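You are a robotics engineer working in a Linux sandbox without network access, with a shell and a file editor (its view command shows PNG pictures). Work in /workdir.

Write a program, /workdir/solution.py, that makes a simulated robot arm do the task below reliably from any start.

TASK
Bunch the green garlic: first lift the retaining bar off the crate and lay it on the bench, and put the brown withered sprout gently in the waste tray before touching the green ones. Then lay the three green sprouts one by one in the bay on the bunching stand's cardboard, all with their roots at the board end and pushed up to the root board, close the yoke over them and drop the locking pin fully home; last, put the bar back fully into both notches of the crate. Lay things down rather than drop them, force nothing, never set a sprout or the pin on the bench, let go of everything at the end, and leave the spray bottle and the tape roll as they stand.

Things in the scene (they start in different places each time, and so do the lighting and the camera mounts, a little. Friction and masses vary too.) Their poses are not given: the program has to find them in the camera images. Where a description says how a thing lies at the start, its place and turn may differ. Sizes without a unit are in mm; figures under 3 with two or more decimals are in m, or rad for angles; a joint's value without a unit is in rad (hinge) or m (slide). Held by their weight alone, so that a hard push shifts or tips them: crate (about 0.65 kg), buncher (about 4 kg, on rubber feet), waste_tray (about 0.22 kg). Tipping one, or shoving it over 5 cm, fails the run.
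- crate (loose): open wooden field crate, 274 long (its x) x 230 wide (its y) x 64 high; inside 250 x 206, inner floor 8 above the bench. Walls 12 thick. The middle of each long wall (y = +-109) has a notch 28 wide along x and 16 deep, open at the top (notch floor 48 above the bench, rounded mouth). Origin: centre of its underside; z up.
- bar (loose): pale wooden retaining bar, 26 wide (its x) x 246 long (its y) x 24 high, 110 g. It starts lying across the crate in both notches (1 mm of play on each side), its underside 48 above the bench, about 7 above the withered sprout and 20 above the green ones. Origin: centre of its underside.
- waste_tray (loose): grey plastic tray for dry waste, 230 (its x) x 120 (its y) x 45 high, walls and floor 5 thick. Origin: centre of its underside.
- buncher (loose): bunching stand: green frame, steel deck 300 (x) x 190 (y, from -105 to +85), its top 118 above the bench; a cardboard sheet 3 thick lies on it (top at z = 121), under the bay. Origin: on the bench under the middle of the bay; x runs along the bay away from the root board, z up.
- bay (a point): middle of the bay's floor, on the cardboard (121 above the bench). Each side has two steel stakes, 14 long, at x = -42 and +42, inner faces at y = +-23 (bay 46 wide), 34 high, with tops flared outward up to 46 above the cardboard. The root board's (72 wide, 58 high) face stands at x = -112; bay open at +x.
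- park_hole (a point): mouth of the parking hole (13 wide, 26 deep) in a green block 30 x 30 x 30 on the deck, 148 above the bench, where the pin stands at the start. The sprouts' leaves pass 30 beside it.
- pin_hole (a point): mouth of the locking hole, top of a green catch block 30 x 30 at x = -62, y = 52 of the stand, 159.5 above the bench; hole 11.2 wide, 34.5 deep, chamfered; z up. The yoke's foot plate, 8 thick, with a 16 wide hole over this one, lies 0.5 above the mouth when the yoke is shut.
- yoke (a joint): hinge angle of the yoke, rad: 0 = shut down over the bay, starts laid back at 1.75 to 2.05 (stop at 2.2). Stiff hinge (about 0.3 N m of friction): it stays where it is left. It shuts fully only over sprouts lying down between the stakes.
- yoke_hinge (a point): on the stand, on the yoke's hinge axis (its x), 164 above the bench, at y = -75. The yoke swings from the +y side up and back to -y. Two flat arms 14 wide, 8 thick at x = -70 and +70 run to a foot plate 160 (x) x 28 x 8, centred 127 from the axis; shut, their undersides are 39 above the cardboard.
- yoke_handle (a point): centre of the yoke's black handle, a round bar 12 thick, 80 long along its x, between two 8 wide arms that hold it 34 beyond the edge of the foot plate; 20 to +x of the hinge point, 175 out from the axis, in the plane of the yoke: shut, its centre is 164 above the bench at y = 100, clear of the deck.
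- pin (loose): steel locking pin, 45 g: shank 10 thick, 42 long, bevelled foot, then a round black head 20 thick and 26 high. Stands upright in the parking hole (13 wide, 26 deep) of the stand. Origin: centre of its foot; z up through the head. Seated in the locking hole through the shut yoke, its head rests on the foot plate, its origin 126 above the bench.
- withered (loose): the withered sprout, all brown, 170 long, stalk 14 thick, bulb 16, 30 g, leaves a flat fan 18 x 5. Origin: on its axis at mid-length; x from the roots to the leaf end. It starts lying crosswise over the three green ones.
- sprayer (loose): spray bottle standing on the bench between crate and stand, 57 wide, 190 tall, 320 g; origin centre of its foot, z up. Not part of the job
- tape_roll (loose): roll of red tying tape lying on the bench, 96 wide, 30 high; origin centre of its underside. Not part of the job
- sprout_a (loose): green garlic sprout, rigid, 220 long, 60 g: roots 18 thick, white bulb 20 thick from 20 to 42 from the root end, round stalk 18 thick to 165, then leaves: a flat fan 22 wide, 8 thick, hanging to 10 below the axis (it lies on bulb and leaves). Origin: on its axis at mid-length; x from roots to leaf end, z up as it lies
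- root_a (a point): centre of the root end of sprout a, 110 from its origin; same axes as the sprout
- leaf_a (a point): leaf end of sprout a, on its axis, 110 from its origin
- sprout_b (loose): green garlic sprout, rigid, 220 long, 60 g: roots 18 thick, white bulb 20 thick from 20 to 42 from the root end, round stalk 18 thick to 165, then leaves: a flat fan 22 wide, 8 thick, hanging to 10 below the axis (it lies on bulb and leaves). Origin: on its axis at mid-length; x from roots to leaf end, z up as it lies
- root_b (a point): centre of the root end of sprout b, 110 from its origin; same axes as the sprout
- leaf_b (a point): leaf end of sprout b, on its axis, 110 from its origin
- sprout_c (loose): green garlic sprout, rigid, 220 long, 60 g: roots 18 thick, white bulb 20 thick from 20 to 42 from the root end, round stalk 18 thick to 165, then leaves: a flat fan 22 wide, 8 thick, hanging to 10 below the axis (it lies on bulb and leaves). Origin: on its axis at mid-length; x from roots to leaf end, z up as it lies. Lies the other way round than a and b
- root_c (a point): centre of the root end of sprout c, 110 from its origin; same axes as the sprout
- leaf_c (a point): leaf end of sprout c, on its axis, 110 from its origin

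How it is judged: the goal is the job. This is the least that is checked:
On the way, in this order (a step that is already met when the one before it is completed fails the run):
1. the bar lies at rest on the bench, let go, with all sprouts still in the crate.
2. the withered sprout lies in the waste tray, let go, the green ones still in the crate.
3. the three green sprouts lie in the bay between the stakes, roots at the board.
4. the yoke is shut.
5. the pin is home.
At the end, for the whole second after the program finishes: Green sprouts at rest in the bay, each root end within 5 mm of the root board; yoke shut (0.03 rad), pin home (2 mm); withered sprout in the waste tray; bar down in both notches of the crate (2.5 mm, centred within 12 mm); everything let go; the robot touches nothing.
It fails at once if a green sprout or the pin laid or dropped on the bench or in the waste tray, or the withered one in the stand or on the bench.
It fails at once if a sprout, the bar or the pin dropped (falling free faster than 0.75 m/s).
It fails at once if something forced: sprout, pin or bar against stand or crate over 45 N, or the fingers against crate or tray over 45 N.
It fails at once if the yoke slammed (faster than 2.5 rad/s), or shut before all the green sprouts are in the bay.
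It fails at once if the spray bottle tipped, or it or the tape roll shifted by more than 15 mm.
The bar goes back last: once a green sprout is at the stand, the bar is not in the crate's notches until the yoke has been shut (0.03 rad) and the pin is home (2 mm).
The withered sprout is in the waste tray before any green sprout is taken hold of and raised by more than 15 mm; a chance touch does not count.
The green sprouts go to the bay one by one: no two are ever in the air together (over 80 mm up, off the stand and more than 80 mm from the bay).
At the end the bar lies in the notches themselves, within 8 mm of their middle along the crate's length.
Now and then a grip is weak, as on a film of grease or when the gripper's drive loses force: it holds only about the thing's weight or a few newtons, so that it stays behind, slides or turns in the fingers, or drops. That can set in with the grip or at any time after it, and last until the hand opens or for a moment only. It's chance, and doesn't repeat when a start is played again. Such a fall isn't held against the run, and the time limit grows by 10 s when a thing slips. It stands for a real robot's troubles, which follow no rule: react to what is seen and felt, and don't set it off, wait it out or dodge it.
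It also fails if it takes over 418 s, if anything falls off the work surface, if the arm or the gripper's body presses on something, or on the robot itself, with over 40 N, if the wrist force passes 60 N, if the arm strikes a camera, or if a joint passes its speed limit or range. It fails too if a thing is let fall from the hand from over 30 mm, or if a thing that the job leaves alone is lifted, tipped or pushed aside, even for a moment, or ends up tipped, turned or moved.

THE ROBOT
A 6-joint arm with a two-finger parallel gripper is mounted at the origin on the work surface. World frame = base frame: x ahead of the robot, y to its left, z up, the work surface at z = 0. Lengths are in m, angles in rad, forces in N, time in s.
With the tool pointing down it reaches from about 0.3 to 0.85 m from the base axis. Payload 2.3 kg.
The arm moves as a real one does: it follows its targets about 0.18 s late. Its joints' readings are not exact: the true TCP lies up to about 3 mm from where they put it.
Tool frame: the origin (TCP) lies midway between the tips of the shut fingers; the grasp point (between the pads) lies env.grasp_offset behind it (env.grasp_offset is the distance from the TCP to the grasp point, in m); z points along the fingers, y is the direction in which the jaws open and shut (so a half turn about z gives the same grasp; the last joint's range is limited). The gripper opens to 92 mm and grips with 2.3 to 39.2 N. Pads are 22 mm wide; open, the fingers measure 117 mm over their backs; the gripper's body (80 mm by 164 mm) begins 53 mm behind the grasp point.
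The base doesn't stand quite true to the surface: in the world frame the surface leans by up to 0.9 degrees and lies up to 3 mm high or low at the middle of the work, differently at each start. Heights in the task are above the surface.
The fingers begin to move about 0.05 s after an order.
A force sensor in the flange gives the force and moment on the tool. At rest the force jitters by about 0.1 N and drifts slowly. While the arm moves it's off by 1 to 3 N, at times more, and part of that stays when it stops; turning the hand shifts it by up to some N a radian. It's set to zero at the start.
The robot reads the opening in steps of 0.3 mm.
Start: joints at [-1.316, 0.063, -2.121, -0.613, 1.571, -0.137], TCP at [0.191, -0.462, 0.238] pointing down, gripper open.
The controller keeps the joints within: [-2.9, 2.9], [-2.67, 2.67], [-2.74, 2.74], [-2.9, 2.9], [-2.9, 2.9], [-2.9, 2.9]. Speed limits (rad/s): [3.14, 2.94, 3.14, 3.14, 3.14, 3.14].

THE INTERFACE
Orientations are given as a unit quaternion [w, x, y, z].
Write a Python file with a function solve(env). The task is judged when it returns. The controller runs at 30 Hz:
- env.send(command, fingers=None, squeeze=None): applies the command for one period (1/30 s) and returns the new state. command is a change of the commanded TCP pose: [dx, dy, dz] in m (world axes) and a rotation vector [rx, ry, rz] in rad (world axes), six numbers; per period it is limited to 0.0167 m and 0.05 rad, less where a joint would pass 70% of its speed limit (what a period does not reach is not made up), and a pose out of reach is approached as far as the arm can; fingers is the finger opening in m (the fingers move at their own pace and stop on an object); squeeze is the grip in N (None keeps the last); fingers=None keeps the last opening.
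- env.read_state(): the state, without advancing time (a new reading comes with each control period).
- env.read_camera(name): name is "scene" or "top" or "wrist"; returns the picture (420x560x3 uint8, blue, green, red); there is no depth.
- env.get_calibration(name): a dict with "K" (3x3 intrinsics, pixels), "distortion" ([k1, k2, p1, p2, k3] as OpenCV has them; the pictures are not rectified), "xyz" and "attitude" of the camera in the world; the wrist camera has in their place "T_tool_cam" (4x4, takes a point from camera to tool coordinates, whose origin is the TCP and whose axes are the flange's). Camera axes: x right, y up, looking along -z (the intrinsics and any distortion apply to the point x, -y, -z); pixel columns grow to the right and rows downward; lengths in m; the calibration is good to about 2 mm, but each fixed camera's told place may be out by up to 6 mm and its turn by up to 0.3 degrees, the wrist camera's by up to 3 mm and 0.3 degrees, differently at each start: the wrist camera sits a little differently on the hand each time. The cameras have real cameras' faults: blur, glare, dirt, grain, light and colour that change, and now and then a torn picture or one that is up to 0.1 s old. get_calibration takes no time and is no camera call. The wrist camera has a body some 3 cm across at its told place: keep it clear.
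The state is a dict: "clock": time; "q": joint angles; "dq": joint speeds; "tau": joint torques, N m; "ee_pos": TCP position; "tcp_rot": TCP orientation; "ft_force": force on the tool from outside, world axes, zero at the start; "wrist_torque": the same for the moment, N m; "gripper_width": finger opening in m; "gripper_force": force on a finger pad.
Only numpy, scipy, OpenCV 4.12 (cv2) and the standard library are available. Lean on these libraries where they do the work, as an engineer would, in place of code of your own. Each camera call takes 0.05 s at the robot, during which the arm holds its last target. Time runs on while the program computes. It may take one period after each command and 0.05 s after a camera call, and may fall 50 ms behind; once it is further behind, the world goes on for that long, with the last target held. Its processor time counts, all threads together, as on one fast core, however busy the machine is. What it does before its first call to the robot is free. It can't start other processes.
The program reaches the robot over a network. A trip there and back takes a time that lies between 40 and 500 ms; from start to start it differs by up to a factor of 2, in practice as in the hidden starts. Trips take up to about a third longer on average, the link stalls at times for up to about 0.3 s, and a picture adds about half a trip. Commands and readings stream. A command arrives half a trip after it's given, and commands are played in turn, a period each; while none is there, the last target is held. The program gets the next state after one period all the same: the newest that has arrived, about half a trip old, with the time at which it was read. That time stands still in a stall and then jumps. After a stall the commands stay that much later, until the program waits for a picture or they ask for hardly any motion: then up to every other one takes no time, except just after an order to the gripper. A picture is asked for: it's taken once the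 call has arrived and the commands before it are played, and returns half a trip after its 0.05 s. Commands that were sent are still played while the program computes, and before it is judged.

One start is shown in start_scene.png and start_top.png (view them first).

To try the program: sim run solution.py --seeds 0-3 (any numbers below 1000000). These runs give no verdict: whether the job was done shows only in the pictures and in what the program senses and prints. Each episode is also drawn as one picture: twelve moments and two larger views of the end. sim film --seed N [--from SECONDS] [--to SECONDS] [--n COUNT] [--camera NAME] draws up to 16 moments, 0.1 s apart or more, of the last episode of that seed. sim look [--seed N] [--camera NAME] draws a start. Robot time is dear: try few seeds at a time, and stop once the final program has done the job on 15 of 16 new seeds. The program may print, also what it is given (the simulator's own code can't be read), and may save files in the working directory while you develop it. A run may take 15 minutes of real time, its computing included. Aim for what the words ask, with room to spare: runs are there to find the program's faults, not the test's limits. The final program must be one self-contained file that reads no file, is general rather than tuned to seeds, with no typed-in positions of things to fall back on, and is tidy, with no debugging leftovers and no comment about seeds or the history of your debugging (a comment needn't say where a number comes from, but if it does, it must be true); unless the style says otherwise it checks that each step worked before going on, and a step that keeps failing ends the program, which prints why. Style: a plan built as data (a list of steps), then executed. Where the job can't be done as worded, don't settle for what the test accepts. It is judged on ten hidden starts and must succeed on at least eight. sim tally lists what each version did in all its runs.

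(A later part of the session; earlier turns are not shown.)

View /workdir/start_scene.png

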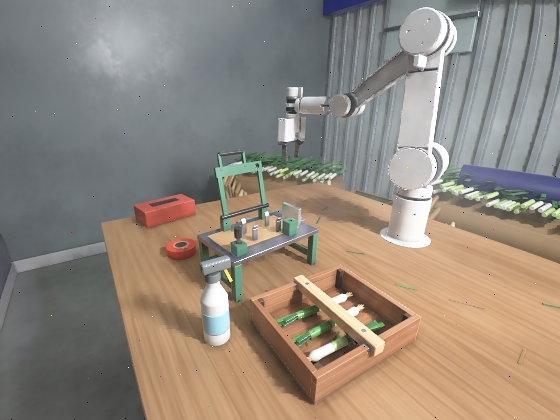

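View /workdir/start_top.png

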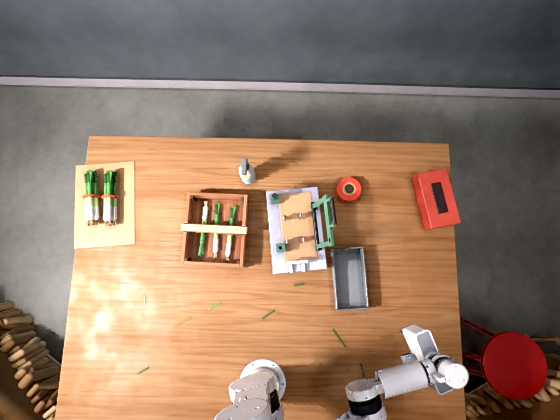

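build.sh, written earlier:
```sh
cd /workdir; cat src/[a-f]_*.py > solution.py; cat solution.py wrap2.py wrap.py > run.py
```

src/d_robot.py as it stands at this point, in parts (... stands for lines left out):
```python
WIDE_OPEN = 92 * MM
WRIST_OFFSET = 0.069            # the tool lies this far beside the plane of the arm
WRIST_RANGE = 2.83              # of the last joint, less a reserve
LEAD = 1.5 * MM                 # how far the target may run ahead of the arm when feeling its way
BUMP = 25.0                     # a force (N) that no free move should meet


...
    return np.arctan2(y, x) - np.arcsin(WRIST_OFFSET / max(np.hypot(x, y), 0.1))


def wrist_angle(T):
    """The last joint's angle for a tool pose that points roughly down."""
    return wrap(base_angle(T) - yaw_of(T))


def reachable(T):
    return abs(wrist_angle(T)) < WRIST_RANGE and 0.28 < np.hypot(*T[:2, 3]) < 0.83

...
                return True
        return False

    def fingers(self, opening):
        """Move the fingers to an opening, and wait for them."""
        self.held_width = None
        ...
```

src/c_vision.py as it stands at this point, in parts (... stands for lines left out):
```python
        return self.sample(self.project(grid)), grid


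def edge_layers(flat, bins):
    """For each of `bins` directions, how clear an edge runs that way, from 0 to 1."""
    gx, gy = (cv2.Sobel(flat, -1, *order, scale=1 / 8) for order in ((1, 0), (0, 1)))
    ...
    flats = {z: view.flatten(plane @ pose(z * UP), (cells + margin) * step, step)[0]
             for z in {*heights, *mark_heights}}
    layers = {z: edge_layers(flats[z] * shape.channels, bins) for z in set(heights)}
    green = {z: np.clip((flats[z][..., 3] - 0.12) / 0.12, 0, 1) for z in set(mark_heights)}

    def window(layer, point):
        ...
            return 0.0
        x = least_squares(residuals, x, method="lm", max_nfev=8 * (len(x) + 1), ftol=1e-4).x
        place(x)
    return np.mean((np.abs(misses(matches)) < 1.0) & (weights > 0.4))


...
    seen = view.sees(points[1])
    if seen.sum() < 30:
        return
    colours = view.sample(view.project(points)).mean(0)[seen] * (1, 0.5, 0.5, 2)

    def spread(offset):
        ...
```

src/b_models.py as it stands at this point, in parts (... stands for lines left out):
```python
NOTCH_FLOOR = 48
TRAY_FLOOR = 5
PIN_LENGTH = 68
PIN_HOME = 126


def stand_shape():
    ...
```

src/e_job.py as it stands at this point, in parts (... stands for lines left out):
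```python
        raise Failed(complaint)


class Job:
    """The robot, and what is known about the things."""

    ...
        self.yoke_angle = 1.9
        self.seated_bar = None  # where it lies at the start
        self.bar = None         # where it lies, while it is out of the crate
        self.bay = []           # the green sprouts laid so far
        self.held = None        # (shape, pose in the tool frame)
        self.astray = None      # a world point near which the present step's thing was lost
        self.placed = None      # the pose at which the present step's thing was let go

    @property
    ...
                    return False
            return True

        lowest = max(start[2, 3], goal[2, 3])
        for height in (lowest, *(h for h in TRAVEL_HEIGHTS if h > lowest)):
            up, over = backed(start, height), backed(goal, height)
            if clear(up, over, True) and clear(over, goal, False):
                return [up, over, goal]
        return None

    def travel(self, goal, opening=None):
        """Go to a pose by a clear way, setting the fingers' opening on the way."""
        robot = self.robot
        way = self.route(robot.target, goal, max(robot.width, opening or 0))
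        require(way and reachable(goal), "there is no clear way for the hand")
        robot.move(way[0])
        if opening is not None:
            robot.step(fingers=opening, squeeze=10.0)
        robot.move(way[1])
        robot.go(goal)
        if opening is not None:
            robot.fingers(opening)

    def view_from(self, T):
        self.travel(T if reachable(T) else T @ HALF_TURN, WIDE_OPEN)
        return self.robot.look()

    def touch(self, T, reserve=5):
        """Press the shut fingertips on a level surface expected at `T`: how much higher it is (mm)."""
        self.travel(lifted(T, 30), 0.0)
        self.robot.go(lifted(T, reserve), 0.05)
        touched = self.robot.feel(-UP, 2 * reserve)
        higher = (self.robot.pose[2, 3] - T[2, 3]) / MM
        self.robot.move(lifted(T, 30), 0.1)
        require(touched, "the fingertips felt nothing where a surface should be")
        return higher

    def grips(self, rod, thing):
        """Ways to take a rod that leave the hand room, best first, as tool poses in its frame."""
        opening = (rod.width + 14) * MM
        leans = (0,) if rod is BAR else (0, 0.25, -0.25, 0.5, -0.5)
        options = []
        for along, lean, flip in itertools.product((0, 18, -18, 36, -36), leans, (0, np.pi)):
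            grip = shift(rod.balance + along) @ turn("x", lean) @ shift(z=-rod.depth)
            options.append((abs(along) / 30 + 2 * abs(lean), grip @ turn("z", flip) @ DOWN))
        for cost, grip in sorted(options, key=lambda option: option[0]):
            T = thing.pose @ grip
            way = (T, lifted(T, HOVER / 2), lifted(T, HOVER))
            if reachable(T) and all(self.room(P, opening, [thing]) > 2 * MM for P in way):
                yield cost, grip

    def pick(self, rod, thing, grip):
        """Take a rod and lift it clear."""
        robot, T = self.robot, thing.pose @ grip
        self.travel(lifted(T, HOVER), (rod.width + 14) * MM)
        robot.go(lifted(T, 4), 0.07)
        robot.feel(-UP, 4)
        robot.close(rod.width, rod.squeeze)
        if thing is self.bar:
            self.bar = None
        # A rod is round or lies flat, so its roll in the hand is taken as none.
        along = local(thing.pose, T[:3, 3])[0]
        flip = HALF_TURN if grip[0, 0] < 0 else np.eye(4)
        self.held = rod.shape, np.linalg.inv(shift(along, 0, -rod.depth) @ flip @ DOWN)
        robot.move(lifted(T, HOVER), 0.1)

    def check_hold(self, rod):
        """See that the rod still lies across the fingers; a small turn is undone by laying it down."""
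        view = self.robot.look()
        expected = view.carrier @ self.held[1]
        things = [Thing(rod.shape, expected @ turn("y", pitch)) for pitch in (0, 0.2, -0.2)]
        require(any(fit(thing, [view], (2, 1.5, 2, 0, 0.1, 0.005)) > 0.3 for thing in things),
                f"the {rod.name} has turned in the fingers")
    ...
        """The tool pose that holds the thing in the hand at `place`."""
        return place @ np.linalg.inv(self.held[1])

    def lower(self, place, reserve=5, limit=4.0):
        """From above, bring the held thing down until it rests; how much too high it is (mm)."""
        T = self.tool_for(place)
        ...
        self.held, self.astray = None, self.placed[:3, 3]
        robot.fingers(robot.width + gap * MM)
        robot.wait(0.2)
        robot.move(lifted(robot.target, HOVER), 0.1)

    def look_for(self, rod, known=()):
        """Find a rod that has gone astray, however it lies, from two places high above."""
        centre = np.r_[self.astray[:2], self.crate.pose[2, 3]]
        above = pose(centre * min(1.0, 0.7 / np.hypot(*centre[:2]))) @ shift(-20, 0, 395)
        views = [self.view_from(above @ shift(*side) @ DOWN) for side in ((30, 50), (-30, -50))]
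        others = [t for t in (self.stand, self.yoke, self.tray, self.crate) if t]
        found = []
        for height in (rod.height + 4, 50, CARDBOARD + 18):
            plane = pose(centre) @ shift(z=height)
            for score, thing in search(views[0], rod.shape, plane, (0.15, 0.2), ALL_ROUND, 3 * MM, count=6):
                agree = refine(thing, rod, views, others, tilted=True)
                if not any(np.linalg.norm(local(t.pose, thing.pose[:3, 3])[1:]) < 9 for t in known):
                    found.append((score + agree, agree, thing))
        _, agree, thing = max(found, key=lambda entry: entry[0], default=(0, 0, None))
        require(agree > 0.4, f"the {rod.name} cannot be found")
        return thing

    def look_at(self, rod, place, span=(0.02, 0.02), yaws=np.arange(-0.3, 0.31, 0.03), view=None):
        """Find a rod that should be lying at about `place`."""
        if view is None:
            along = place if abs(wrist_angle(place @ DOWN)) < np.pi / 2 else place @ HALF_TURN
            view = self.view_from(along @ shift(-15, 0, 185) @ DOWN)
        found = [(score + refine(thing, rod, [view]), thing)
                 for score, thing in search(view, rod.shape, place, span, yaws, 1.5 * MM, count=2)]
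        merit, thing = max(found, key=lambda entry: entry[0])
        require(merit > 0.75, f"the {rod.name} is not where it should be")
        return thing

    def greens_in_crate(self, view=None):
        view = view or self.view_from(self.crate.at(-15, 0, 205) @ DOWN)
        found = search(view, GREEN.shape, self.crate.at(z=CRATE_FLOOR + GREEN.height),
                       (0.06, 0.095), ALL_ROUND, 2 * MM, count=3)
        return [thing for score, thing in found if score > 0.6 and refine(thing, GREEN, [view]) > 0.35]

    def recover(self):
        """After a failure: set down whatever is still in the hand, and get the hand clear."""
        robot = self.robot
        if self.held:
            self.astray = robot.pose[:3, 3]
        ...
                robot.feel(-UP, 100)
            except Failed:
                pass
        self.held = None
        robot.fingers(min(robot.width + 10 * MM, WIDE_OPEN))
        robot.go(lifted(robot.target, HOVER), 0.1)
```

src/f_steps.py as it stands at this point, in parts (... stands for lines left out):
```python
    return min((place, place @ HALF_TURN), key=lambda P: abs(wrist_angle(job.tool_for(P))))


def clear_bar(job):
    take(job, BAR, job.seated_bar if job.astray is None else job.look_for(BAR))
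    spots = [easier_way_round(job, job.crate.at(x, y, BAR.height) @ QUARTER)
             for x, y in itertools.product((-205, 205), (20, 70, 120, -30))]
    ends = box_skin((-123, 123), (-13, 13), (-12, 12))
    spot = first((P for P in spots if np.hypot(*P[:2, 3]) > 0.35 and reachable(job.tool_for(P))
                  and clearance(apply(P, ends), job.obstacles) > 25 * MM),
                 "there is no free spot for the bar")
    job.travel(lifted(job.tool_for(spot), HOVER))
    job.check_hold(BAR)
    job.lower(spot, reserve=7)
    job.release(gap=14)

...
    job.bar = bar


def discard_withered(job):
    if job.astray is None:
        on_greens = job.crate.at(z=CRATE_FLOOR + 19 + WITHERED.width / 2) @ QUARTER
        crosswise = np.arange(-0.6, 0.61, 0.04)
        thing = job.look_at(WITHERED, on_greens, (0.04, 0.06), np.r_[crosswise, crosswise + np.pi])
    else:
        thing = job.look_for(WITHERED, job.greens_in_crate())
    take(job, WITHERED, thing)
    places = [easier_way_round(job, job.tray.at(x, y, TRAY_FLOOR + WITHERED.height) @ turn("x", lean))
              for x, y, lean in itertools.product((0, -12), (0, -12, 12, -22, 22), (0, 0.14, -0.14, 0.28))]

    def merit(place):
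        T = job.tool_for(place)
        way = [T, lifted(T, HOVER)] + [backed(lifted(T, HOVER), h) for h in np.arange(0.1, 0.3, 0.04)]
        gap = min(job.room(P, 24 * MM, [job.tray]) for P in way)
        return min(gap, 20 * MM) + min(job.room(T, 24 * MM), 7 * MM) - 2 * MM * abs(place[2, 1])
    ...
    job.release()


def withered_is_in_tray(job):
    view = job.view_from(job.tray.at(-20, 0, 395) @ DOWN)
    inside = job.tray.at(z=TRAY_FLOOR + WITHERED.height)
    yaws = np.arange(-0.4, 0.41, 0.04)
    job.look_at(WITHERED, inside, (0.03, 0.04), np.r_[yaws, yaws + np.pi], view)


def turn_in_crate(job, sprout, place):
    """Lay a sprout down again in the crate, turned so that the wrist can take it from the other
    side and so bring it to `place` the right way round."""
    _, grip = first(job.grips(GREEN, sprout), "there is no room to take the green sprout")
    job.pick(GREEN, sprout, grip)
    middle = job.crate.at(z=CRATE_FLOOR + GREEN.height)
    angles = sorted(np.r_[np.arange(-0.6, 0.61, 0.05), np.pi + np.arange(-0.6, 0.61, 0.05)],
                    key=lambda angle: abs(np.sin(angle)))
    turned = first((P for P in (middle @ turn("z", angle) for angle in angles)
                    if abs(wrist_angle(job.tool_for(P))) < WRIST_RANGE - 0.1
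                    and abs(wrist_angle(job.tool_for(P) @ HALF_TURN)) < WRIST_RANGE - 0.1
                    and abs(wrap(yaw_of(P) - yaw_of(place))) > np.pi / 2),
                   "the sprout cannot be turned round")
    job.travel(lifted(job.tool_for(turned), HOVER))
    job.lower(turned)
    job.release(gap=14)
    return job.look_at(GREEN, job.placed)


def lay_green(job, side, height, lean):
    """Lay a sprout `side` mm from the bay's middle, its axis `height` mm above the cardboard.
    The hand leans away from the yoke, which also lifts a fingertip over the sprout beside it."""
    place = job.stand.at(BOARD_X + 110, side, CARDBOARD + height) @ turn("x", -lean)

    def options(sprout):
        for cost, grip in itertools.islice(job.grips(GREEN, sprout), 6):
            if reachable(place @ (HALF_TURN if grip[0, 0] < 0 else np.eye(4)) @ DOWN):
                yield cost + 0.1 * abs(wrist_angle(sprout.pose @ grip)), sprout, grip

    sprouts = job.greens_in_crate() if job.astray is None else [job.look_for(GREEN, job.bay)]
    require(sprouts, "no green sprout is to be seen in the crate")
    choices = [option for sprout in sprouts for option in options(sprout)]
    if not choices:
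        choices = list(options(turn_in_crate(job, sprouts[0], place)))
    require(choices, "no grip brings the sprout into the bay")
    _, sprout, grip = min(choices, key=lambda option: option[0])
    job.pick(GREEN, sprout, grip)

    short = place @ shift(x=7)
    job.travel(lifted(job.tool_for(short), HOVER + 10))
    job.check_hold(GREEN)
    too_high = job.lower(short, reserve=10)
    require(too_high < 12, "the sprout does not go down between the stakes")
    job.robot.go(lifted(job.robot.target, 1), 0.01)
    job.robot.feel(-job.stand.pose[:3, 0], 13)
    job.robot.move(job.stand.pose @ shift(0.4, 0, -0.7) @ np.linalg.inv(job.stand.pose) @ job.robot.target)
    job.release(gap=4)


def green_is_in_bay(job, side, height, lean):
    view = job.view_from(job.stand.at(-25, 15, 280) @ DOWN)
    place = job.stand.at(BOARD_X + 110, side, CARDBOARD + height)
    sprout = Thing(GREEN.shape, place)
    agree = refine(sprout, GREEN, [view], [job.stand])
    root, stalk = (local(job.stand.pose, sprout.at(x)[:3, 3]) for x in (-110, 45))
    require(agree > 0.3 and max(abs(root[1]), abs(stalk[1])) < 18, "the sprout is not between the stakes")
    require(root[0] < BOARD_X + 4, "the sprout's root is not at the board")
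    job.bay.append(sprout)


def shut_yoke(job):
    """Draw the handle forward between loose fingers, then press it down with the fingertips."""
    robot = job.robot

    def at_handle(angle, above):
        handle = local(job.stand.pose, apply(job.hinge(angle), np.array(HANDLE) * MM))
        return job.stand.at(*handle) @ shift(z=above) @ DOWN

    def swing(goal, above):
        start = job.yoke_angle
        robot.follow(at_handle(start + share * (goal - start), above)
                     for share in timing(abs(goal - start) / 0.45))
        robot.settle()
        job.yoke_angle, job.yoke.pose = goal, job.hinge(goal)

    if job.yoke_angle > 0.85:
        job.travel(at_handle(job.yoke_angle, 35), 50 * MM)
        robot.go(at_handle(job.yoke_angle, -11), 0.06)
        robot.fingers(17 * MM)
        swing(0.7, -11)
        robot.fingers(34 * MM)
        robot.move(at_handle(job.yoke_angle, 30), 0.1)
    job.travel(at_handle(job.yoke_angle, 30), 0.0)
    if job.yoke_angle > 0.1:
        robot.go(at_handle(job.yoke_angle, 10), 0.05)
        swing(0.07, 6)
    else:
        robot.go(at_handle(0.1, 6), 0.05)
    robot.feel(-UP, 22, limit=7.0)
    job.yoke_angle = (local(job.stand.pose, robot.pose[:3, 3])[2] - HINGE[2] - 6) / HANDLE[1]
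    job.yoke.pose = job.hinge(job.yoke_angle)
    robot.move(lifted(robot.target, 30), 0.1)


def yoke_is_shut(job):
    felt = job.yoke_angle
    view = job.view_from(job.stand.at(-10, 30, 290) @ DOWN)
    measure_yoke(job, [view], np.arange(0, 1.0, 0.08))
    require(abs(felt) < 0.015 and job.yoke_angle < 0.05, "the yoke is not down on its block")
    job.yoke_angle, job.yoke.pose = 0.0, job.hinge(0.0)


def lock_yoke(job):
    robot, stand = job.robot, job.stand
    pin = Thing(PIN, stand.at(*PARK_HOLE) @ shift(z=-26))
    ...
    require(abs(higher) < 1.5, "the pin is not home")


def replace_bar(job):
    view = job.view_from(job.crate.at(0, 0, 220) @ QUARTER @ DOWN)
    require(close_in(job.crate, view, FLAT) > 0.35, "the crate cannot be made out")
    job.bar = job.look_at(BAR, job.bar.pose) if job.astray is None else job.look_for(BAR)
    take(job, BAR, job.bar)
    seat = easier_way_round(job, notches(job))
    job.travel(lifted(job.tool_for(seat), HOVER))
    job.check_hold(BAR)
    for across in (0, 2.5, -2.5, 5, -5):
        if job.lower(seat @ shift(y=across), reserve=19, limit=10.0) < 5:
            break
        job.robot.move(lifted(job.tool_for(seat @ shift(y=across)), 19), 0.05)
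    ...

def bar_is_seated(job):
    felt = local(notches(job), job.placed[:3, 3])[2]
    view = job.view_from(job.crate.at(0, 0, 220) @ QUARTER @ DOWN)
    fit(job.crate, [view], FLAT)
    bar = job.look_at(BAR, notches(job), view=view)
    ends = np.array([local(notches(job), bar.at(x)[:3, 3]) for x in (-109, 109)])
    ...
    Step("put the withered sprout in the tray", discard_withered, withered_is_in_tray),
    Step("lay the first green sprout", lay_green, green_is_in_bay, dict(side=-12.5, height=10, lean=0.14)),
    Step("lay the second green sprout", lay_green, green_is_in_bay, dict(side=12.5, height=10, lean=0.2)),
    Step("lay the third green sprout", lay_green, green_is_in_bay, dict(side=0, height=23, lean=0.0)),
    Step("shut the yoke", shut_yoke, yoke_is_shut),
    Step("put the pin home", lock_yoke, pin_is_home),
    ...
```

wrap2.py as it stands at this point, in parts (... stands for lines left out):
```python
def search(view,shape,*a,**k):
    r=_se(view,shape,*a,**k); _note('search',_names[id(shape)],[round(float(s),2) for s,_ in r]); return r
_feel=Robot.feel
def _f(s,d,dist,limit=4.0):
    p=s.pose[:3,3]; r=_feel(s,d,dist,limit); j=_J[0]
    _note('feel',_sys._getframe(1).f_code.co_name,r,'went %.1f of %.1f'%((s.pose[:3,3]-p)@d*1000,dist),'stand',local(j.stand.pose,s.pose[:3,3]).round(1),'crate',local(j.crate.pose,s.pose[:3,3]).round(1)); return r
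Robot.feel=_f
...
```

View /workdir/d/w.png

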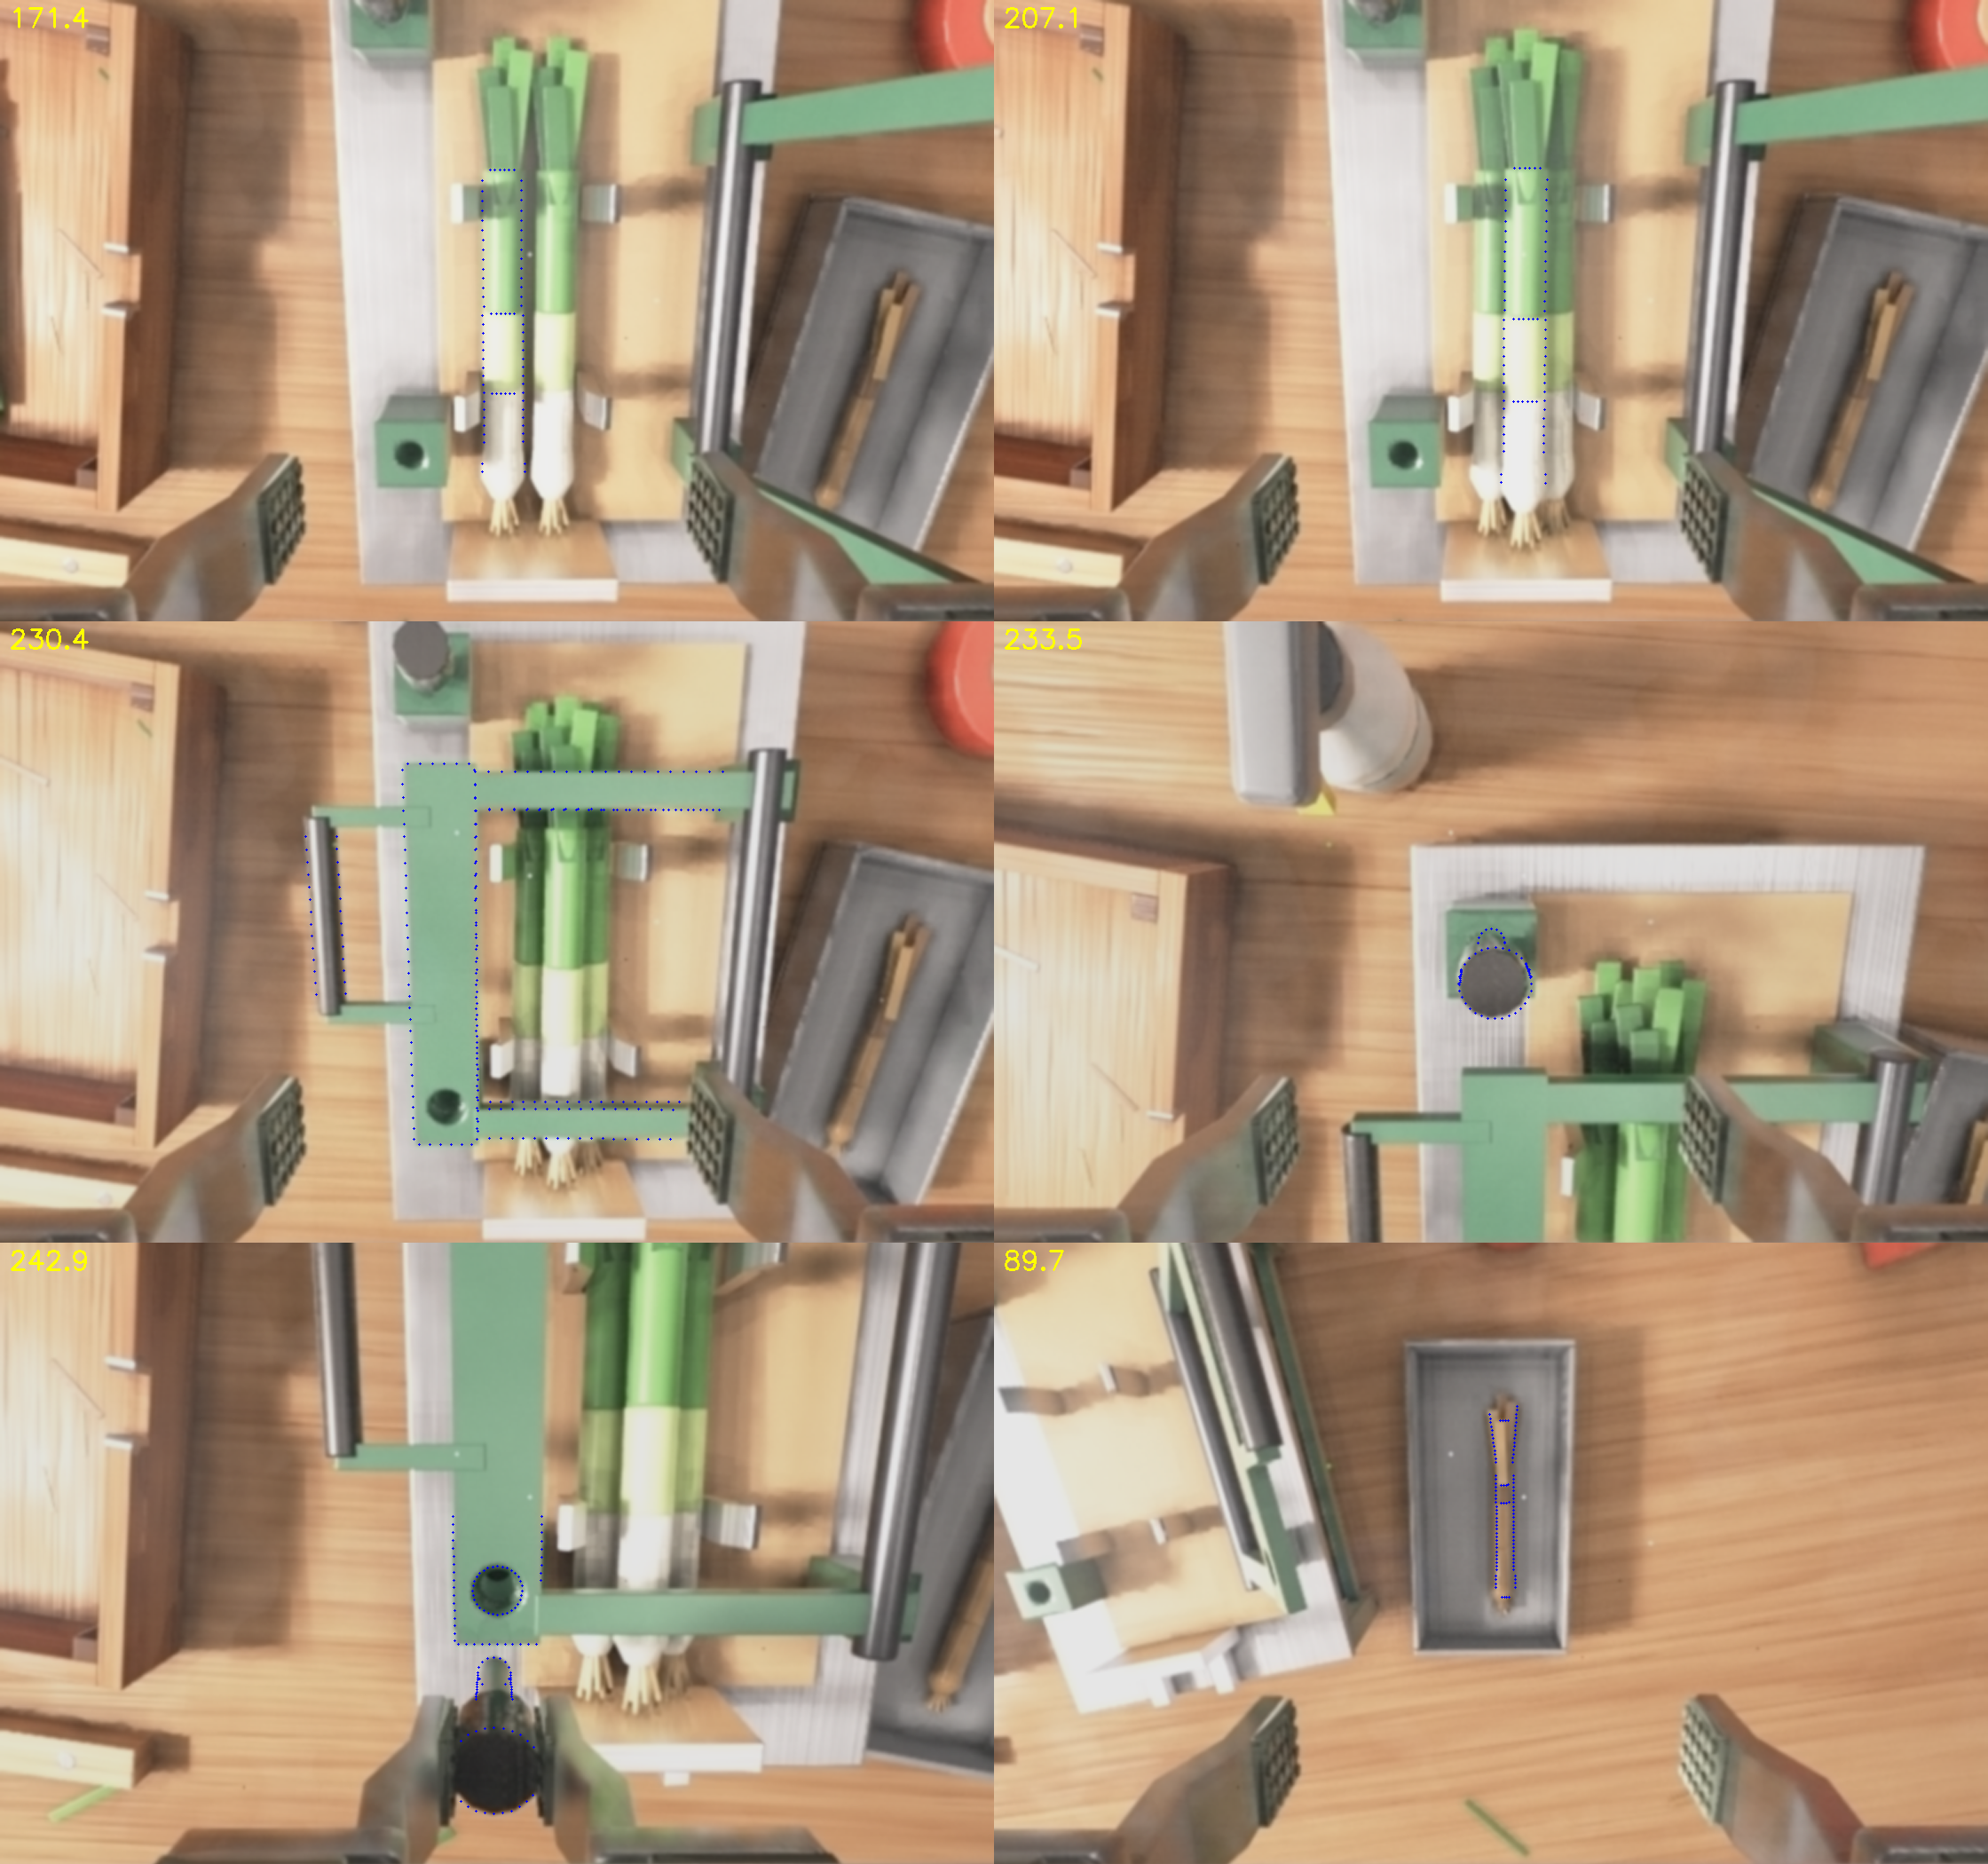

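```bash
cd /workdir; python3 - <<'E'
def sub(s,a,b):
    assert a in s,a
    return s.replace(a,b)
def between(s,a,b,new):
    i=s.index(a); j=s.index(b,i); return s[:i]+new+s[j:]
s=open('src/d_robot.py').read()
s=between(s,'def wrist_angle','def reachable','''def wrist_angle(T):
    """The last joint's angle for a tool pose that points roughly down."""
    return -Rotation.from_matrix((turn("z", -base_angle(T)) @ T @ DOWN)[:3, :3]).as_euler("YXZ")[2]


''')
s=sub(s,'''LEAD = 1.5 * MM                 # how far the target may run ahead of the arm when feeling its way
''','')
s=between(s,'    def feel','    def fingers','''    def feel(self, direction, distance, limit=3.5, lead=1.3):
        """Creep up to `distance` mm along a direction until the force against it passes `limit`;
        returns whether it did. The arm is stiff and its news come late, so the target is never
        more than `lead` mm ahead of where the arm was last seen."""
        start, calm = self.target, self.recent("ft_force", 6).mean(0)
        gone, moved_at = 0.0, self.state["clock"]
        while True:
            behind, idle = self.behind @ direction / MM, self.state["clock"] - moved_at
            if gone < distance and behind < lead:
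                gone, moved_at = min(gone + lead / 9, distance), self.state["clock"]
            elif gone >= distance and behind < 0.2 and idle > 0.3:
                return False
            if (calm - self.force) @ direction > limit or idle > 1.5:
                self.step(pose(-max(behind, 0) * MM * direction) @ self.target)
                self.wait(0.4)
                return True
            self.step(pose(gone * MM * direction) @ start)

''')
open('src/d_robot.py','w').write(s)

s=open('src/c_vision.py').read()
s=sub(s,"    return np.mean((np.abs(misses(matches)) < 1.0) & (weights > 0.4))","    return np.mean(np.exp(-misses(matches) ** 2 / 1.5) * np.minimum(weights / 0.6, 1))")
s=sub(s,"colours = view.sample(view.project(points)).mean(0)[seen] * (1, 0.5, 0.5, 2)","colours = view.sample(view.project(points)).mean(0)[seen] * (0.8, 0.3, 0.3, 3)")
open('src/c_vision.py','w').write(s)

s=open('src/b_models.py').read()
s=sub(s,"PIN_HOME = 126\n","PIN_PARKED = 122                # height of the pin's foot\nPIN_HOME = 126\n")
open('src/b_models.py','w').write(s)

s=open('src/e_job.py').read()
s=sub(s,"        self.bay = []  ","        self.lock = None        # the locking hole, once the yoke is shut\n        self.waiting = []       # the green sprouts last seen in the crate\n        self.bay = []  ")
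s=between(s,'        lowest = max(start','    def view_from','''        lowest = max(start[2, 3], goal[2, 3])
        for height in (lowest, *(h for h in TRAVEL_HEIGHTS if h > lowest)):
            up, over = backed(start, height), backed(goal, height)
            ways = [[up, over]]
            if self.held and height == TRAVEL_HEIGHTS[2]:       # round the front, not over the yoke
                ways.append([up, self.before_stand(up), self.before_stand(over), over])
            for way in ways:
                if (all(map(reachable, way[1:])) and clear(over, goal, False)
                        and all(clear(a, b, True) for a, b in zip(way, way[1:]))):
                    return way + [goal]
        return None

    def before_stand(self, T):
        """A pose drawn toward the robot until it is in front of the stand."""
        return shift(x=min(0, (self.stand.pose[0, 3] - T[0, 3]) / MM - 220)) @ T

    def travel(self, goal, opening=None, rest=True):
        """Go to a pose by a clear way, setting the fingers' opening on the way."""
        robot = self.robot
        way = self.route(robot.target, goal, max(robot.width, opening or 0))
        require(way and reachable(goal), "there is no clear way for the hand")
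        robot.move(way[0])
        if opening is not None:
            robot.step(fingers=opening, squeeze=10.0)
        for T in way[1:]:
            robot.move(T)
        if rest:
            robot.go(goal)
        if opening is not None:
            robot.fingers(opening)

''')
s=sub(s,'''        self.travel(lifted(T, 30), 0.0)
''','''        self.travel(lifted(T, 30), 0.0, rest=False)
''')
s=sub(s,"touched = self.robot.feel(-UP, 2 * reserve)","touched = self.robot.feel(-UP, 2 * reserve, lead=0.9)")
s=between(s,'    def grips','    def check_hold','''    def grips(self, rod, thing):
        """Ways to take a rod that leave the hand room, best first: (cost, tool pose in its frame)."""
        opening = (rod.width + 14) * MM
        leans = (0,) if rod is BAR else (0, 0.25, -0.25, 0.5, -0.5)
        neighbours = [t for t in self.bay + self.waiting
                      if np.linalg.norm(t.pose[:3, 3] - thing.pose[:3, 3]) > 8 * MM]
        options = []
        for along, lean, flip in itertools.product((0, 15, -15, 35, -35, 50), leans, (0, np.pi)):
            grip = shift(rod.balance + along) @ turn("x", lean) @ shift(z=-rod.depth)
            options.append((abs(along) / 30 + 2 * abs(lean), grip @ turn("z", flip) @ DOWN))
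        for cost, grip in sorted(options, key=lambda option: option[0]):
            T = thing.pose @ grip
            way = (T, lifted(T, HOVER / 2), lifted(T, HOVER))
            if (reachable(T) and all(self.room(P, opening, [thing]) > MM for P in way)
                    and clearance(arm_points(T, opening), neighbours) > -3 * MM):
                yield cost, grip

    def pick(self, rod, thing, grip):
        """Take a rod and lift it clear."""
        robot, T = self.robot, thing.pose @ grip
        self.travel(lifted(T, HOVER), (rod.width + 14) * MM, rest=False)
        if self.astray is None:
            robot.go(T, 0.06)
        else:
            robot.go(lifted(T, 18), 0.06)
            robot.feel(-UP, 19)
        robot.close(rod.width, rod.squeeze)
        if thing is self.bar:
            self.bar = None
        self.waiting = [t for t in self.waiting if np.linalg.norm(t.pose[:3, 3] - T[:3, 3]) > 25 * MM]
        self.held = rod.shape, np.linalg.inv(upright(rod, grip))
        robot.move(lifted(T, HOVER), 0.1)

''')
s=sub(s,'''class Job:''','''def upright(rod, grip):
    """A grip without its lean: a round rod is laid down the same way however it was taken."""
    return shift(grip[0, 3] / MM, 0, -rod.depth) @ (HALF_TURN if grip[0, 0] < 0 else np.eye(4)) @ DOWN


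def same_line(a, b):
    """Whether two rods are found in the same place."""
    ends = [local(a.pose, b.at(x)[:3, 3]) for x in (-50, 50)]
    return max(np.linalg.norm(end[1:]) for end in ends) < 9


class Job:''')
s=sub(s,"def lower(self, place, reserve=5, limit=4.0):","def lower(self, place, reserve=5, limit=3.5):")
s=between(s,'    def look_for','    def look_at','''    def look_for(self, rod, known=()):
        """Find a rod that has gone astray, however it lies: from high above, then from close by."""
        centre = np.r_[self.astray[:2], self.crate.pose[2, 3]]
        above = pose(centre * np.clip(np.hypot(*centre[:2]), 0.4, 0.7) / np.hypot(*centre[:2]))
        views = [self.view_from(above @ shift(x, y, 395) @ DOWN) for x, y in ((-45, -50), (15, 50))]
        others = [self.stand, self.yoke, self.tray, self.crate]

        def best(things, views):
            merits = [0.0]
            for thing in things:
                agree = refine(thing, rod, views, others, tilted=True)
                axis = apply(thing.pose, np.outer(np.linspace(-75, 75, 16), (MM, 0, 0)))
                lowest = min(clearance(axis, others), local(self.crate.pose, axis)[:, 2].min() * MM)
                plausible = lowest > 2 * MM and not any(same_line(t, thing) for t in known)
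                merits.append(plausible * (agree + colour_match(thing, views) / 2 - abs(thing.pose[2, 0]) / 5))
            require(max(merits) > 0.45, f"the {rod.name} cannot be found")
            return things[np.argmax(merits) - 1]

        rough = best([thing for height in (rod.height + 4, 55, CARDBOARD + 20)
                      for _, thing in search(views[1], rod.shape, pose(centre) @ shift(z=height),
                                             (0.15, 0.2), ALL_ROUND, 3 * MM, count=6)], views)
        views = [self.view_over(rough.pose, side) for side in (-45, 45)]
        return best([Thing(rod.shape, rough.pose @ shift(z=z) @ turn("y", pitch))
                     for z, pitch in itertools.product((0, -10, 10), (0, -0.15, 0.15))], views)

    def view_over(self, place, side=0):
        """A view along a rod, from as low as there is room."""
        level = pose(place[:3, 3], yaw_of(place) * UP)
        for height in (175, 225, 275, 325, 385):
            T = min((P @ shift(-15, 0, height) @ DOWN for P in (level @ shift(y=side),
                                                                level @ shift(y=side) @ HALF_TURN)),
                    key=lambda T: abs(wrist_angle(T)))
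            if self.room(T, WIDE_OPEN) > 15 * MM:
                break
        return self.view_from(T)

''')
s=between(s,'    def look_at','    def recover','''    def look_at(self, rod, place, span=(0.02, 0.02), yaws=np.arange(-0.3, 0.31, 0.03), view=None,
                least=0.75):
        """Find a rod that should be lying at about `place`."""
        view = view or self.view_over(place)
        found = [(score + refine(thing, rod, [view]), thing)
                 for score, thing in search(view, rod.shape, place, span, yaws, 1.5 * MM, count=2)]
        merit, thing = max(found, key=lambda entry: entry[0])
        require(merit > least, f"the {rod.name} is not where it should be")
        return thing

    def see_greens(self, view):
        """Note the green sprouts that lie flat in the crate."""
        found = search(view, GREEN.shape, self.crate.at(z=CRATE_FLOOR + GREEN.height),
                       (0.06, 0.095), ALL_ROUND, 2 * MM, count=3 - len(self.bay))
        self.waiting = [t for score, t in found if score > 0.58 and refine(t, GREEN, [view]) > 0.35]

''')
s=between(s,'        self.held = None\n        robot.fingers(min','robot.go(lifted(robot.target, HOVER), 0.1)','''        self.held = None
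        robot.fingers(min(robot.width + 8 * MM, WIDE_OPEN))
        ''')
s=sub(s,"robot.go(lifted(robot.target, HOVER), 0.1)\n","robot.move(lifted(robot.target, HOVER), 0.1)\n        if not robot.settle():\n            robot.target = robot.pose\n")
open('src/e_job.py','w').write(s)
open('src/c_vision.py','a').write('''

def colour_match(thing, views):
    """How well a thing is green where it should be and nowhere else, from -1 to 1."""
    marks = thing.shape.marks
    if not len(marks):
        return 0.0
    points = apply(thing.pose, marks[:, :3])[None]
    green = np.mean([greenness(view.sample(view.project(points)))[0] for view in views], axis=0)
    return green @ marks[:, 3] / np.abs(marks[:, 3]).sum()
''')
s=open('src/c_vision.py').read()
s=sub(s,"np.clip((flats[z][..., 3] - 0.12) / 0.12, 0, 1)","greenness(flats[z])")
s=sub(s,"def edge_layers",'''def greenness(image):
    return np.clip((image[..., 3] - 0.12) / 0.12, 0, 1)


def edge_layers''')
open('src/c_vision.py','w').write(s)

s=open('src/f_steps.py').read()
s=between(s,'def clear_bar','    spots = [','''def clear_bar(job):
    bar = job.seated_bar if job.astray is None else job.look_for(BAR)
    ends = [bar.at(x)[:3, 3] for x in (-123, 123)]
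    if all(local(job.crate.pose, end)[2] < BAR.height + 6 and not job.crate.contains(end) for end in ends):
        job.placed = bar.pose
        return
    take(job, BAR, bar)
''')
s=sub(s,"    ends = box_skin((-123","    skin = box_skin((-123"); s=sub(s,"apply(P, ends)","apply(P, skin)")
s=sub(s,"reserve=7)","reserve=5)")
s=between(s,'def discard_withered','    places = [','''def discard_withered(job):
    if job.astray is None:
        on_greens = job.crate.at(z=CRATE_FLOOR + 19 + WITHERED.width / 2) @ QUARTER
        crosswise = np.arange(-0.6, 0.61, 0.04)
        view = job.view_over(on_greens)
        job.see_greens(view)
        thing = job.look_at(WITHERED, on_greens, (0.04, 0.06), np.r_[crosswise, crosswise + np.pi], view)
    else:
        thing = job.look_for(WITHERED, job.waiting)
    ends = [thing.at(x)[:3, 3] for x in (-80, 80)]
    if all(job.tray.contains(end) and local(job.tray.pose, end)[2] < 25 for end in ends):
        return
    take(job, WITHERED, thing)
''')
s=between(s,'def withered_is_in_tray','def shut_yoke','''def withered_is_in_tray(job):
    inside = job.tray.at(z=TRAY_FLOOR + WITHERED.height)
    view = job.view_over(inside)
    yaws = np.arange(-0.6, 0.61, 0.04)
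    thing = job.look_at(WITHERED, inside, (0.03, 0.045), np.r_[yaws, yaws + np.pi], view, least=0.4)

    def redness(place, half):
        flat, _ = view.flatten(place, half, 2 * MM)
        return np.median(np.log((flat[..., 2] + 0.05) / (flat[..., 0] + 0.05)))

    require(redness(thing.pose, (0.06, 0.004)) > redness(inside, (0.09, 0.04)) + 0.12,
            "the withered sprout is not in the tray")


def bay_grips(job, sprout, place):
    """The grips that can bring a sprout to `place`, the fingers coming down between the stakes."""
    for cost, grip in itertools.islice(job.grips(GREEN, sprout), 8):
        there = place @ upright(GREEN, grip)
        if reachable(there) and abs(grip[0, 3]) < 23 * MM:
            yield cost + 0.1 * (abs(wrist_angle(sprout.pose @ grip)) + abs(wrist_angle(there))), sprout, grip


def shift_in_crate(job, sprout, place):
    """Lay a sprout in the crate so that it can be taken afresh, by a grip that brings it to `place`.
    The last joint has too little range to turn a sprout end for end from every position."""
    take(job, GREEN, sprout)
    skin = box_skin((-110, 110), (-11, 11), (0, 1))
    angles = sorted(np.arange(-0.6, 0.61, 0.05), key=abs)
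    spots = (job.crate.at(0, y, CRATE_FLOOR + GREEN.height) @ turn("z", angle + end)
             for angle in angles for y in (0, 30, -30, 60, -60) for end in (0, np.pi))

    def serves(spot):
        spare = [spot @ turn("z", error) for error in (-0.08, 0.08)]
        return (reachable(job.tool_for(spot))
                and clearance(apply(spot, skin), [job.crate, *job.waiting]) > 8 * MM
                and any(reachable(place @ grip) and all(reachable(P @ grip) for P in spare)
                        for grip in (DOWN, HALF_TURN @ DOWN)))

    spot = first(filter(serves, spots), "the sprout cannot be turned round")
    job.travel(lifted(job.tool_for(spot), HOVER), rest=False)
    job.lower(spot)
    job.release(gap=14)
    sprout = job.look_at(GREEN, job.placed)
    job.astray = None
    return sprout


def lies_in_slot(job, sprout, side, height):
    root, stalk = (local(job.stand.pose, sprout.at(x)[:3, 3]) for x in (-90, 45))
    return root[0] < min(stalk[0], -60) and all(
        abs(p[1] - side) < 6.5 and abs(p[2] - CARDBOARD - height) < 6 for p in (root, stalk))


def push_to_board(job, sprout):
    """Push a sprout that lies in the bay up to the root board, with the back of a finger."""
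    tip = local(job.stand.pose, sprout.at(110)[:3, 3])[0]
    T = job.stand.at(tip + 18, 0, CARDBOARD + 4) @ QUARTER @ DOWN
    job.travel(lifted(T, HOVER), 0.0, rest=False)
    job.robot.go(lifted(T, 20), 0.06)
    job.robot.feel(-UP, 20, lead=2)
    job.robot.feel(-job.stand.pose[:3, 0], tip - BOARD_X - 220 + 14)
    job.robot.move(pose(3 * MM * job.stand.pose[:3, 0]) @ job.robot.target, 0.02)
    job.robot.move(lifted(job.robot.target, HOVER), 0.1)


def lay_green(job, side, height, lean):
    """Lay a sprout `side` mm from the bay's middle, its axis `height` mm above the cardboard.
    The hand leans away from the yoke, which also lifts a fingertip over the sprout beside it."""
    robot = job.robot
    place = job.stand.at(BOARD_X + 110, side, CARDBOARD + height) @ turn("x", -lean)
    if job.astray is None:
        job.see_greens(job.view_from(job.crate.at(-15, 0, 205) @ DOWN))
        if not job.waiting:
            job.astray = job.crate.pose[:3, 3]
    sprouts = job.waiting if job.astray is None else [job.look_for(GREEN, job.bay + job.waiting)]
    if lies_in_slot(job, sprouts[0], side, height):
        push_to_board(job, sprouts[0])
        return
    choices = [option for sprout in sprouts for option in bay_grips(job, sprout, place)]
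    if not choices:
        choices = list(bay_grips(job, shift_in_crate(job, sprouts[0], place), place))
    require(choices, "no grip brings the sprout into the bay")
    _, sprout, grip = min(choices, key=lambda option: option[0])
    job.pick(GREEN, sprout, grip)

    short = place @ shift(x=6)
    job.travel(lifted(job.tool_for(short), HOVER + 5))
    job.check_hold(GREEN)
    require(job.lower(short, reserve=7) < 6, "the sprout does not go down between the stakes")
    robot.go(lifted(robot.target, 1), 0.01)
    toward_board = -job.stand.pose[:3, 0]
    robot.feel(toward_board, 11)
    robot.move(lifted(pose(-0.3 * MM * toward_board) @ robot.target, -0.5))
    job.release(gap=4)


def green_is_in_bay(job, side, height, lean):
    view = job.view_from(job.stand.at(-25, 15, 280) @ DOWN)
    sprout = Thing(GREEN.shape, job.stand.at(BOARD_X + 110, side, CARDBOARD + height))
    agree = refine(sprout, GREEN, [view], [job.stand])
    require(agree > 0.4 and colour_match(sprout, [view]) > 0.25 and lies_in_slot(job, sprout, side, height),
            "the sprout is not in its place between the stakes")
    require(local(job.stand.pose, sprout.at(-110)[:3, 3])[0] < BOARD_X + 3.5, "the root is not at the board")
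    job.bay.append(sprout)


''')
s=sub(s,"job.travel(at_handle(job.yoke_angle, 35), 50 * MM)","job.travel(at_handle(job.yoke_angle, 35), 50 * MM, rest=False)")
s=sub(s,"job.travel(at_handle(job.yoke_angle, 30), 0.0)","job.travel(at_handle(job.yoke_angle, 30), 0.0, rest=False)")
s=sub(s,"robot.feel(-UP, 22, limit=7.0)","robot.feel(-UP, 22, limit=5.0)")
s=between(s,'def lock_yoke','def replace_bar','''def standing_pin(job, view, hole, heights):
    """The pin, if it stands in a hole with its foot near one of the heights."""
    tries = []
    for height in heights:
        pin = Thing(PIN, job.stand.at(*hole[:2], height))
        freedom = (0.7, 0.7, 3 * (len(heights) > 1), 0.02, 0.02, 0)
        agree = fit(pin, [view], freedom, [job.stand, job.yoke], reaches=(8, 5, 3, 2))
        head, _ = view.flatten(pin.at(z=PIN_LENGTH), (0.006, 0.006), MM)
        tries.append((agree * (greenness(head).mean() < 0.3), pin))
    agree, pin = max(tries, key=lambda entry: entry[0])
    return pin if agree > 0.35 else None


def pin_in_lock(job):
    view = job.view_from(job.stand.at(PIN_HOLE[0] - 10, PIN_HOLE[1], 245) @ DOWN)
    return view, standing_pin(job, view, PIN_HOLE, np.arange(PIN_HOME, PIN_HOLE[2] + 10, 7))


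def lock_yoke(job):
    robot, stand = job.robot, job.stand
    view, pin = pin_in_lock(job)
    if job.lock is None or pin is None:
        lock = Thing(LOCK, stand.at(*PIN_HOLE))
        require(fit(lock, [view], (2, 2, 0, 0, 0, 0)) > 0.4, "the locking hole cannot be made out")
        job.lock = lock
        view = job.view_from(stand.at(PARK_HOLE[0] - 15, PARK_HOLE[1], 222) @ DOWN)
        pin = standing_pin(job, view, PARK_HOLE, [PIN_PARKED])
        require(pin, "the pin stands in neither hole")
    elif local(stand.pose, pin.pose[:3, 3])[2] < PIN_HOME + 4:
        return

    grip = stand.at(*local(stand.pose, pin.at(z=PIN_LENGTH - 20)[:3, 3])) @ DOWN
    job.travel(lifted(grip, 35), 36 * MM, rest=False)
    robot.go(grip, 0.05)
    robot.close(19, 25)
    job.held = PIN, np.linalg.inv(grip) @ pin.pose
    view = robot.look()
    pin = Thing(PIN, stand.at(*local(stand.pose, pin.pose[:3, 3])))
    fit(pin, [view], (1, 1.5, 0, 0.001, 0.02, 0), [stand, job.yoke], reaches=(8, 5, 3, 2))
    job.held = PIN, np.linalg.inv(view.carrier) @ pin.pose

    def over_hole(x, y, z):
        return job.tool_for(job.lock.at(x, y, z))

    robot.move(lifted(grip, PIN_HOLE[2] + 24 - local(stand.pose, pin.pose[:3, 3])[2]), 0.1)
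    robot.move(over_hole(0, 0, 24), 0.2)
    rings = [(r * np.cos(a), r * np.sin(a)) for r in (1.3, 2.5) for a in np.arange(6) * np.pi / 3]
    for x, y in [(0, 0), *rings]:
        robot.go(over_hole(x, y, 3), 0.04)
        if not robot.feel(-UP, 10, limit=6.0):
            break
        robot.move(over_hole(x, y, 3), 0.03)
    else:
        raise Failed("the pin does not enter the hole")
    robot.feel(-UP, PIN_HOLE[2] - 7 - PIN_HOME - 1, limit=8.0, lead=2.2)
    job.release(gap=12)


def pin_is_home(job):
    _, pin = pin_in_lock(job)
    require(pin and local(job.stand.pose, pin.pose[:3, 3])[2] < PIN_HOME + 8, "the pin is not down in its hole")
    higher = job.touch(job.stand.at(*PIN_HOLE[:2], PIN_HOME + PIN_LENGTH) @ DOWN, reserve=4)
    require(abs(higher) < 1.5, "the pin is not home")


''')
s=sub(s,'''    view = job.view_from(job.crate.at(0, 0, 220) @ QUARTER @ DOWN)
    require(close_in(job.crate, view, FLAT) > 0.35, "the crate cannot be made out")
''','''    view = job.view_from(job.crate.at(0, 0, 220) @ QUARTER @ DOWN)
    require(close_in(job.crate, view, FLAT) > 0.3, "the crate cannot be made out")
''')
s=sub(s,"reserve=19, limit=10.0","reserve=18, limit=8.0")
s=sub(s,"height=23, lean","height=24, lean")
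open('src/f_steps.py','w').write(s)
E
sed -i 's/def _f(s,d,dist,limit=4.0):/def _f(s,d,dist,*a,**k):/; s/r=_feel(s,d,dist,limit)/r=_feel(s,d,dist,*a,**k)/' wrap2.py
cat > summ.py <<'E'
import pickle,numpy as np,sys
from scipy.ndimage import median_filter
for f in sys.argv[1:]:
    o=pickle.load(open(f,'rb')); L=o['log']
    t=np.array([l[2]['clock'] for l in L]);F=np.array([l[2]['ft_force'] for l in L]); g=np.array([l[2]['gripper_force'] for l in L]); w=np.array([l[2]['gripper_width'] for l in L])
    d=np.linalg.norm(F-median_filter(F,(120,1)),axis=1)
    print(f,'peaks',' '.join('%d:%.0f'%(s,d[m].max()) for s in range(0,int(t[-1]),3) for m in [(t>=s)&(t<s+3)] if m.any() and d[m].max()>11))
    cl=[i for i,l in enumerate(L) if l[1].get('fingers')==0.0 and (l[1].get('squeeze') or 0)>12]; out=[]
    for i in cl:
        sq=L[i][1]['squeeze']; j=next((k for k in range(i+1,len(L)) if L[k][1]),len(L)-1)
        a=next((k for k in range(i,j) if g[k]>1),j); weak=[k for k in range(a+3,j) if g[k]<.8*sq]
        out.append('%.0f(%.0fs)'%(t[i],t[j]-t[i])+(' WEAK@%.1f-%.1f f=%.1f%s'%(t[weak[0]]-t[a],t[weak[-1]]-t[a],g[min(weak[0]+3,j)],' DROP@%.1f'%(t[j]-t[a]) if w[j]<.007 else '') if weak else ''))
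    print('   grips',' | '.join(out))
E
sh build.sh; python3 run.py && sim run run.py --seeds 1-3;  python3 summ.py $(ls -t d/r_*|head -3)
```

```text
seed 1: ran (276.82 s, 3.31 s of it while the program computed)
  peaks (forces smoothed over 0.04 s; joint_speed as a share of its limit): {'wrist_N': 16.81, 'joint_speed': 0.45}
  printed:
       5.1 s  done: find the stand, crate, tray and bottle
      29.3 s  done: measure the stand
      43.7 s  done: measure the crate
      59.5 s  done: lay the bar on the bench
      85.6 s  done: put the withered sprout in the tray
     116.9 s  done: lay the first green sprout
     145.5 s  done: lay the second green sprout
     191.9 s  done: lay the third green sprout
     215.0 s  done: shut the yoke
     247.6 s  done: put the pin home
     275.1 s  done: put the bar back
    The job is done.
    LOG d/r_7808_0.pkl
seed 2: ran (17.02 s, 0.88 s of it while the program computed)
  peaks (forces smoothed over 0.04 s; joint_speed as a share of its limit): {'wrist_N': 0.85, 'joint_speed': 0.25}
  printed:
       5.2 s  done: find the stand, crate, tray and bottle
       9.7 s  measure the stand, try 1: the tray cannot be made out
      13.7 s  measure the stand, try 2: the tray cannot be made out
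    Stopped: could not measure the stand: the tray cannot be made out
    LOG d/r_9350_0.pkl
seed 3: ran (167.33 s, 6.42 s of it while the program computed)
  peaks (forces smoothed over 0.04 s; joint_speed as a share of its limit): {'wrist_N': 33.35, 'joint_speed': 0.69}
  printed:
       5.1 s  done: find the stand, crate, tray and bottle
       8.9 s  measure the stand, try 1: the tray cannot be made out
      35.2 s  done: measure the stand
      51.5 s  done: measure the crate
      55.8 s  lay the bar on the bench, try 1: it slipped out of the fingers
      98.1 s  done: lay the bar on the bench
     117.6 s  put the withered sprout in the tray, try 1: the hand ran into something
     132.4 s  put the withered sprout in the tray, try 2: the hand is held back
     148.0 s  put the withered sprout in the tray, try 3: the withered sprout cannot be found
     163.6 s  put the withered sprout in the tray, try 4: the withered sprout cannot be found
    Stopped: could not put the withered sprout in the tray: the withered sprout cannot be found
    LOG d/r_4391_0.pkl
seed 1 drawn, picture: /workdir/pics/film_12_1.png
seed 2 drawn, picture: /workdir/pics/film_12_2.png
seed 3 drawn, picture: /workdir/pics/film_12_3.png
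3 run
d/r_7808_0.pkl peaks 27:17 54:15 210:12
   grips 47(9s) | 66(16s) | 96(16s) | 125(17s) | 153(9s) WEAK@7.7-8.3 f=3.4 | 173(15s) | 223(15s) | 258(13s)
d/r_4391_0.pkl peaks 33:14 93:15 114:15 117:34
   grips 54(1s) WEAK@0.2-1.1 f=2.3 DROP@1.1 | 84(10s) | 105(14s)
d/r_9350_0.pkl peaks 
   grips
```

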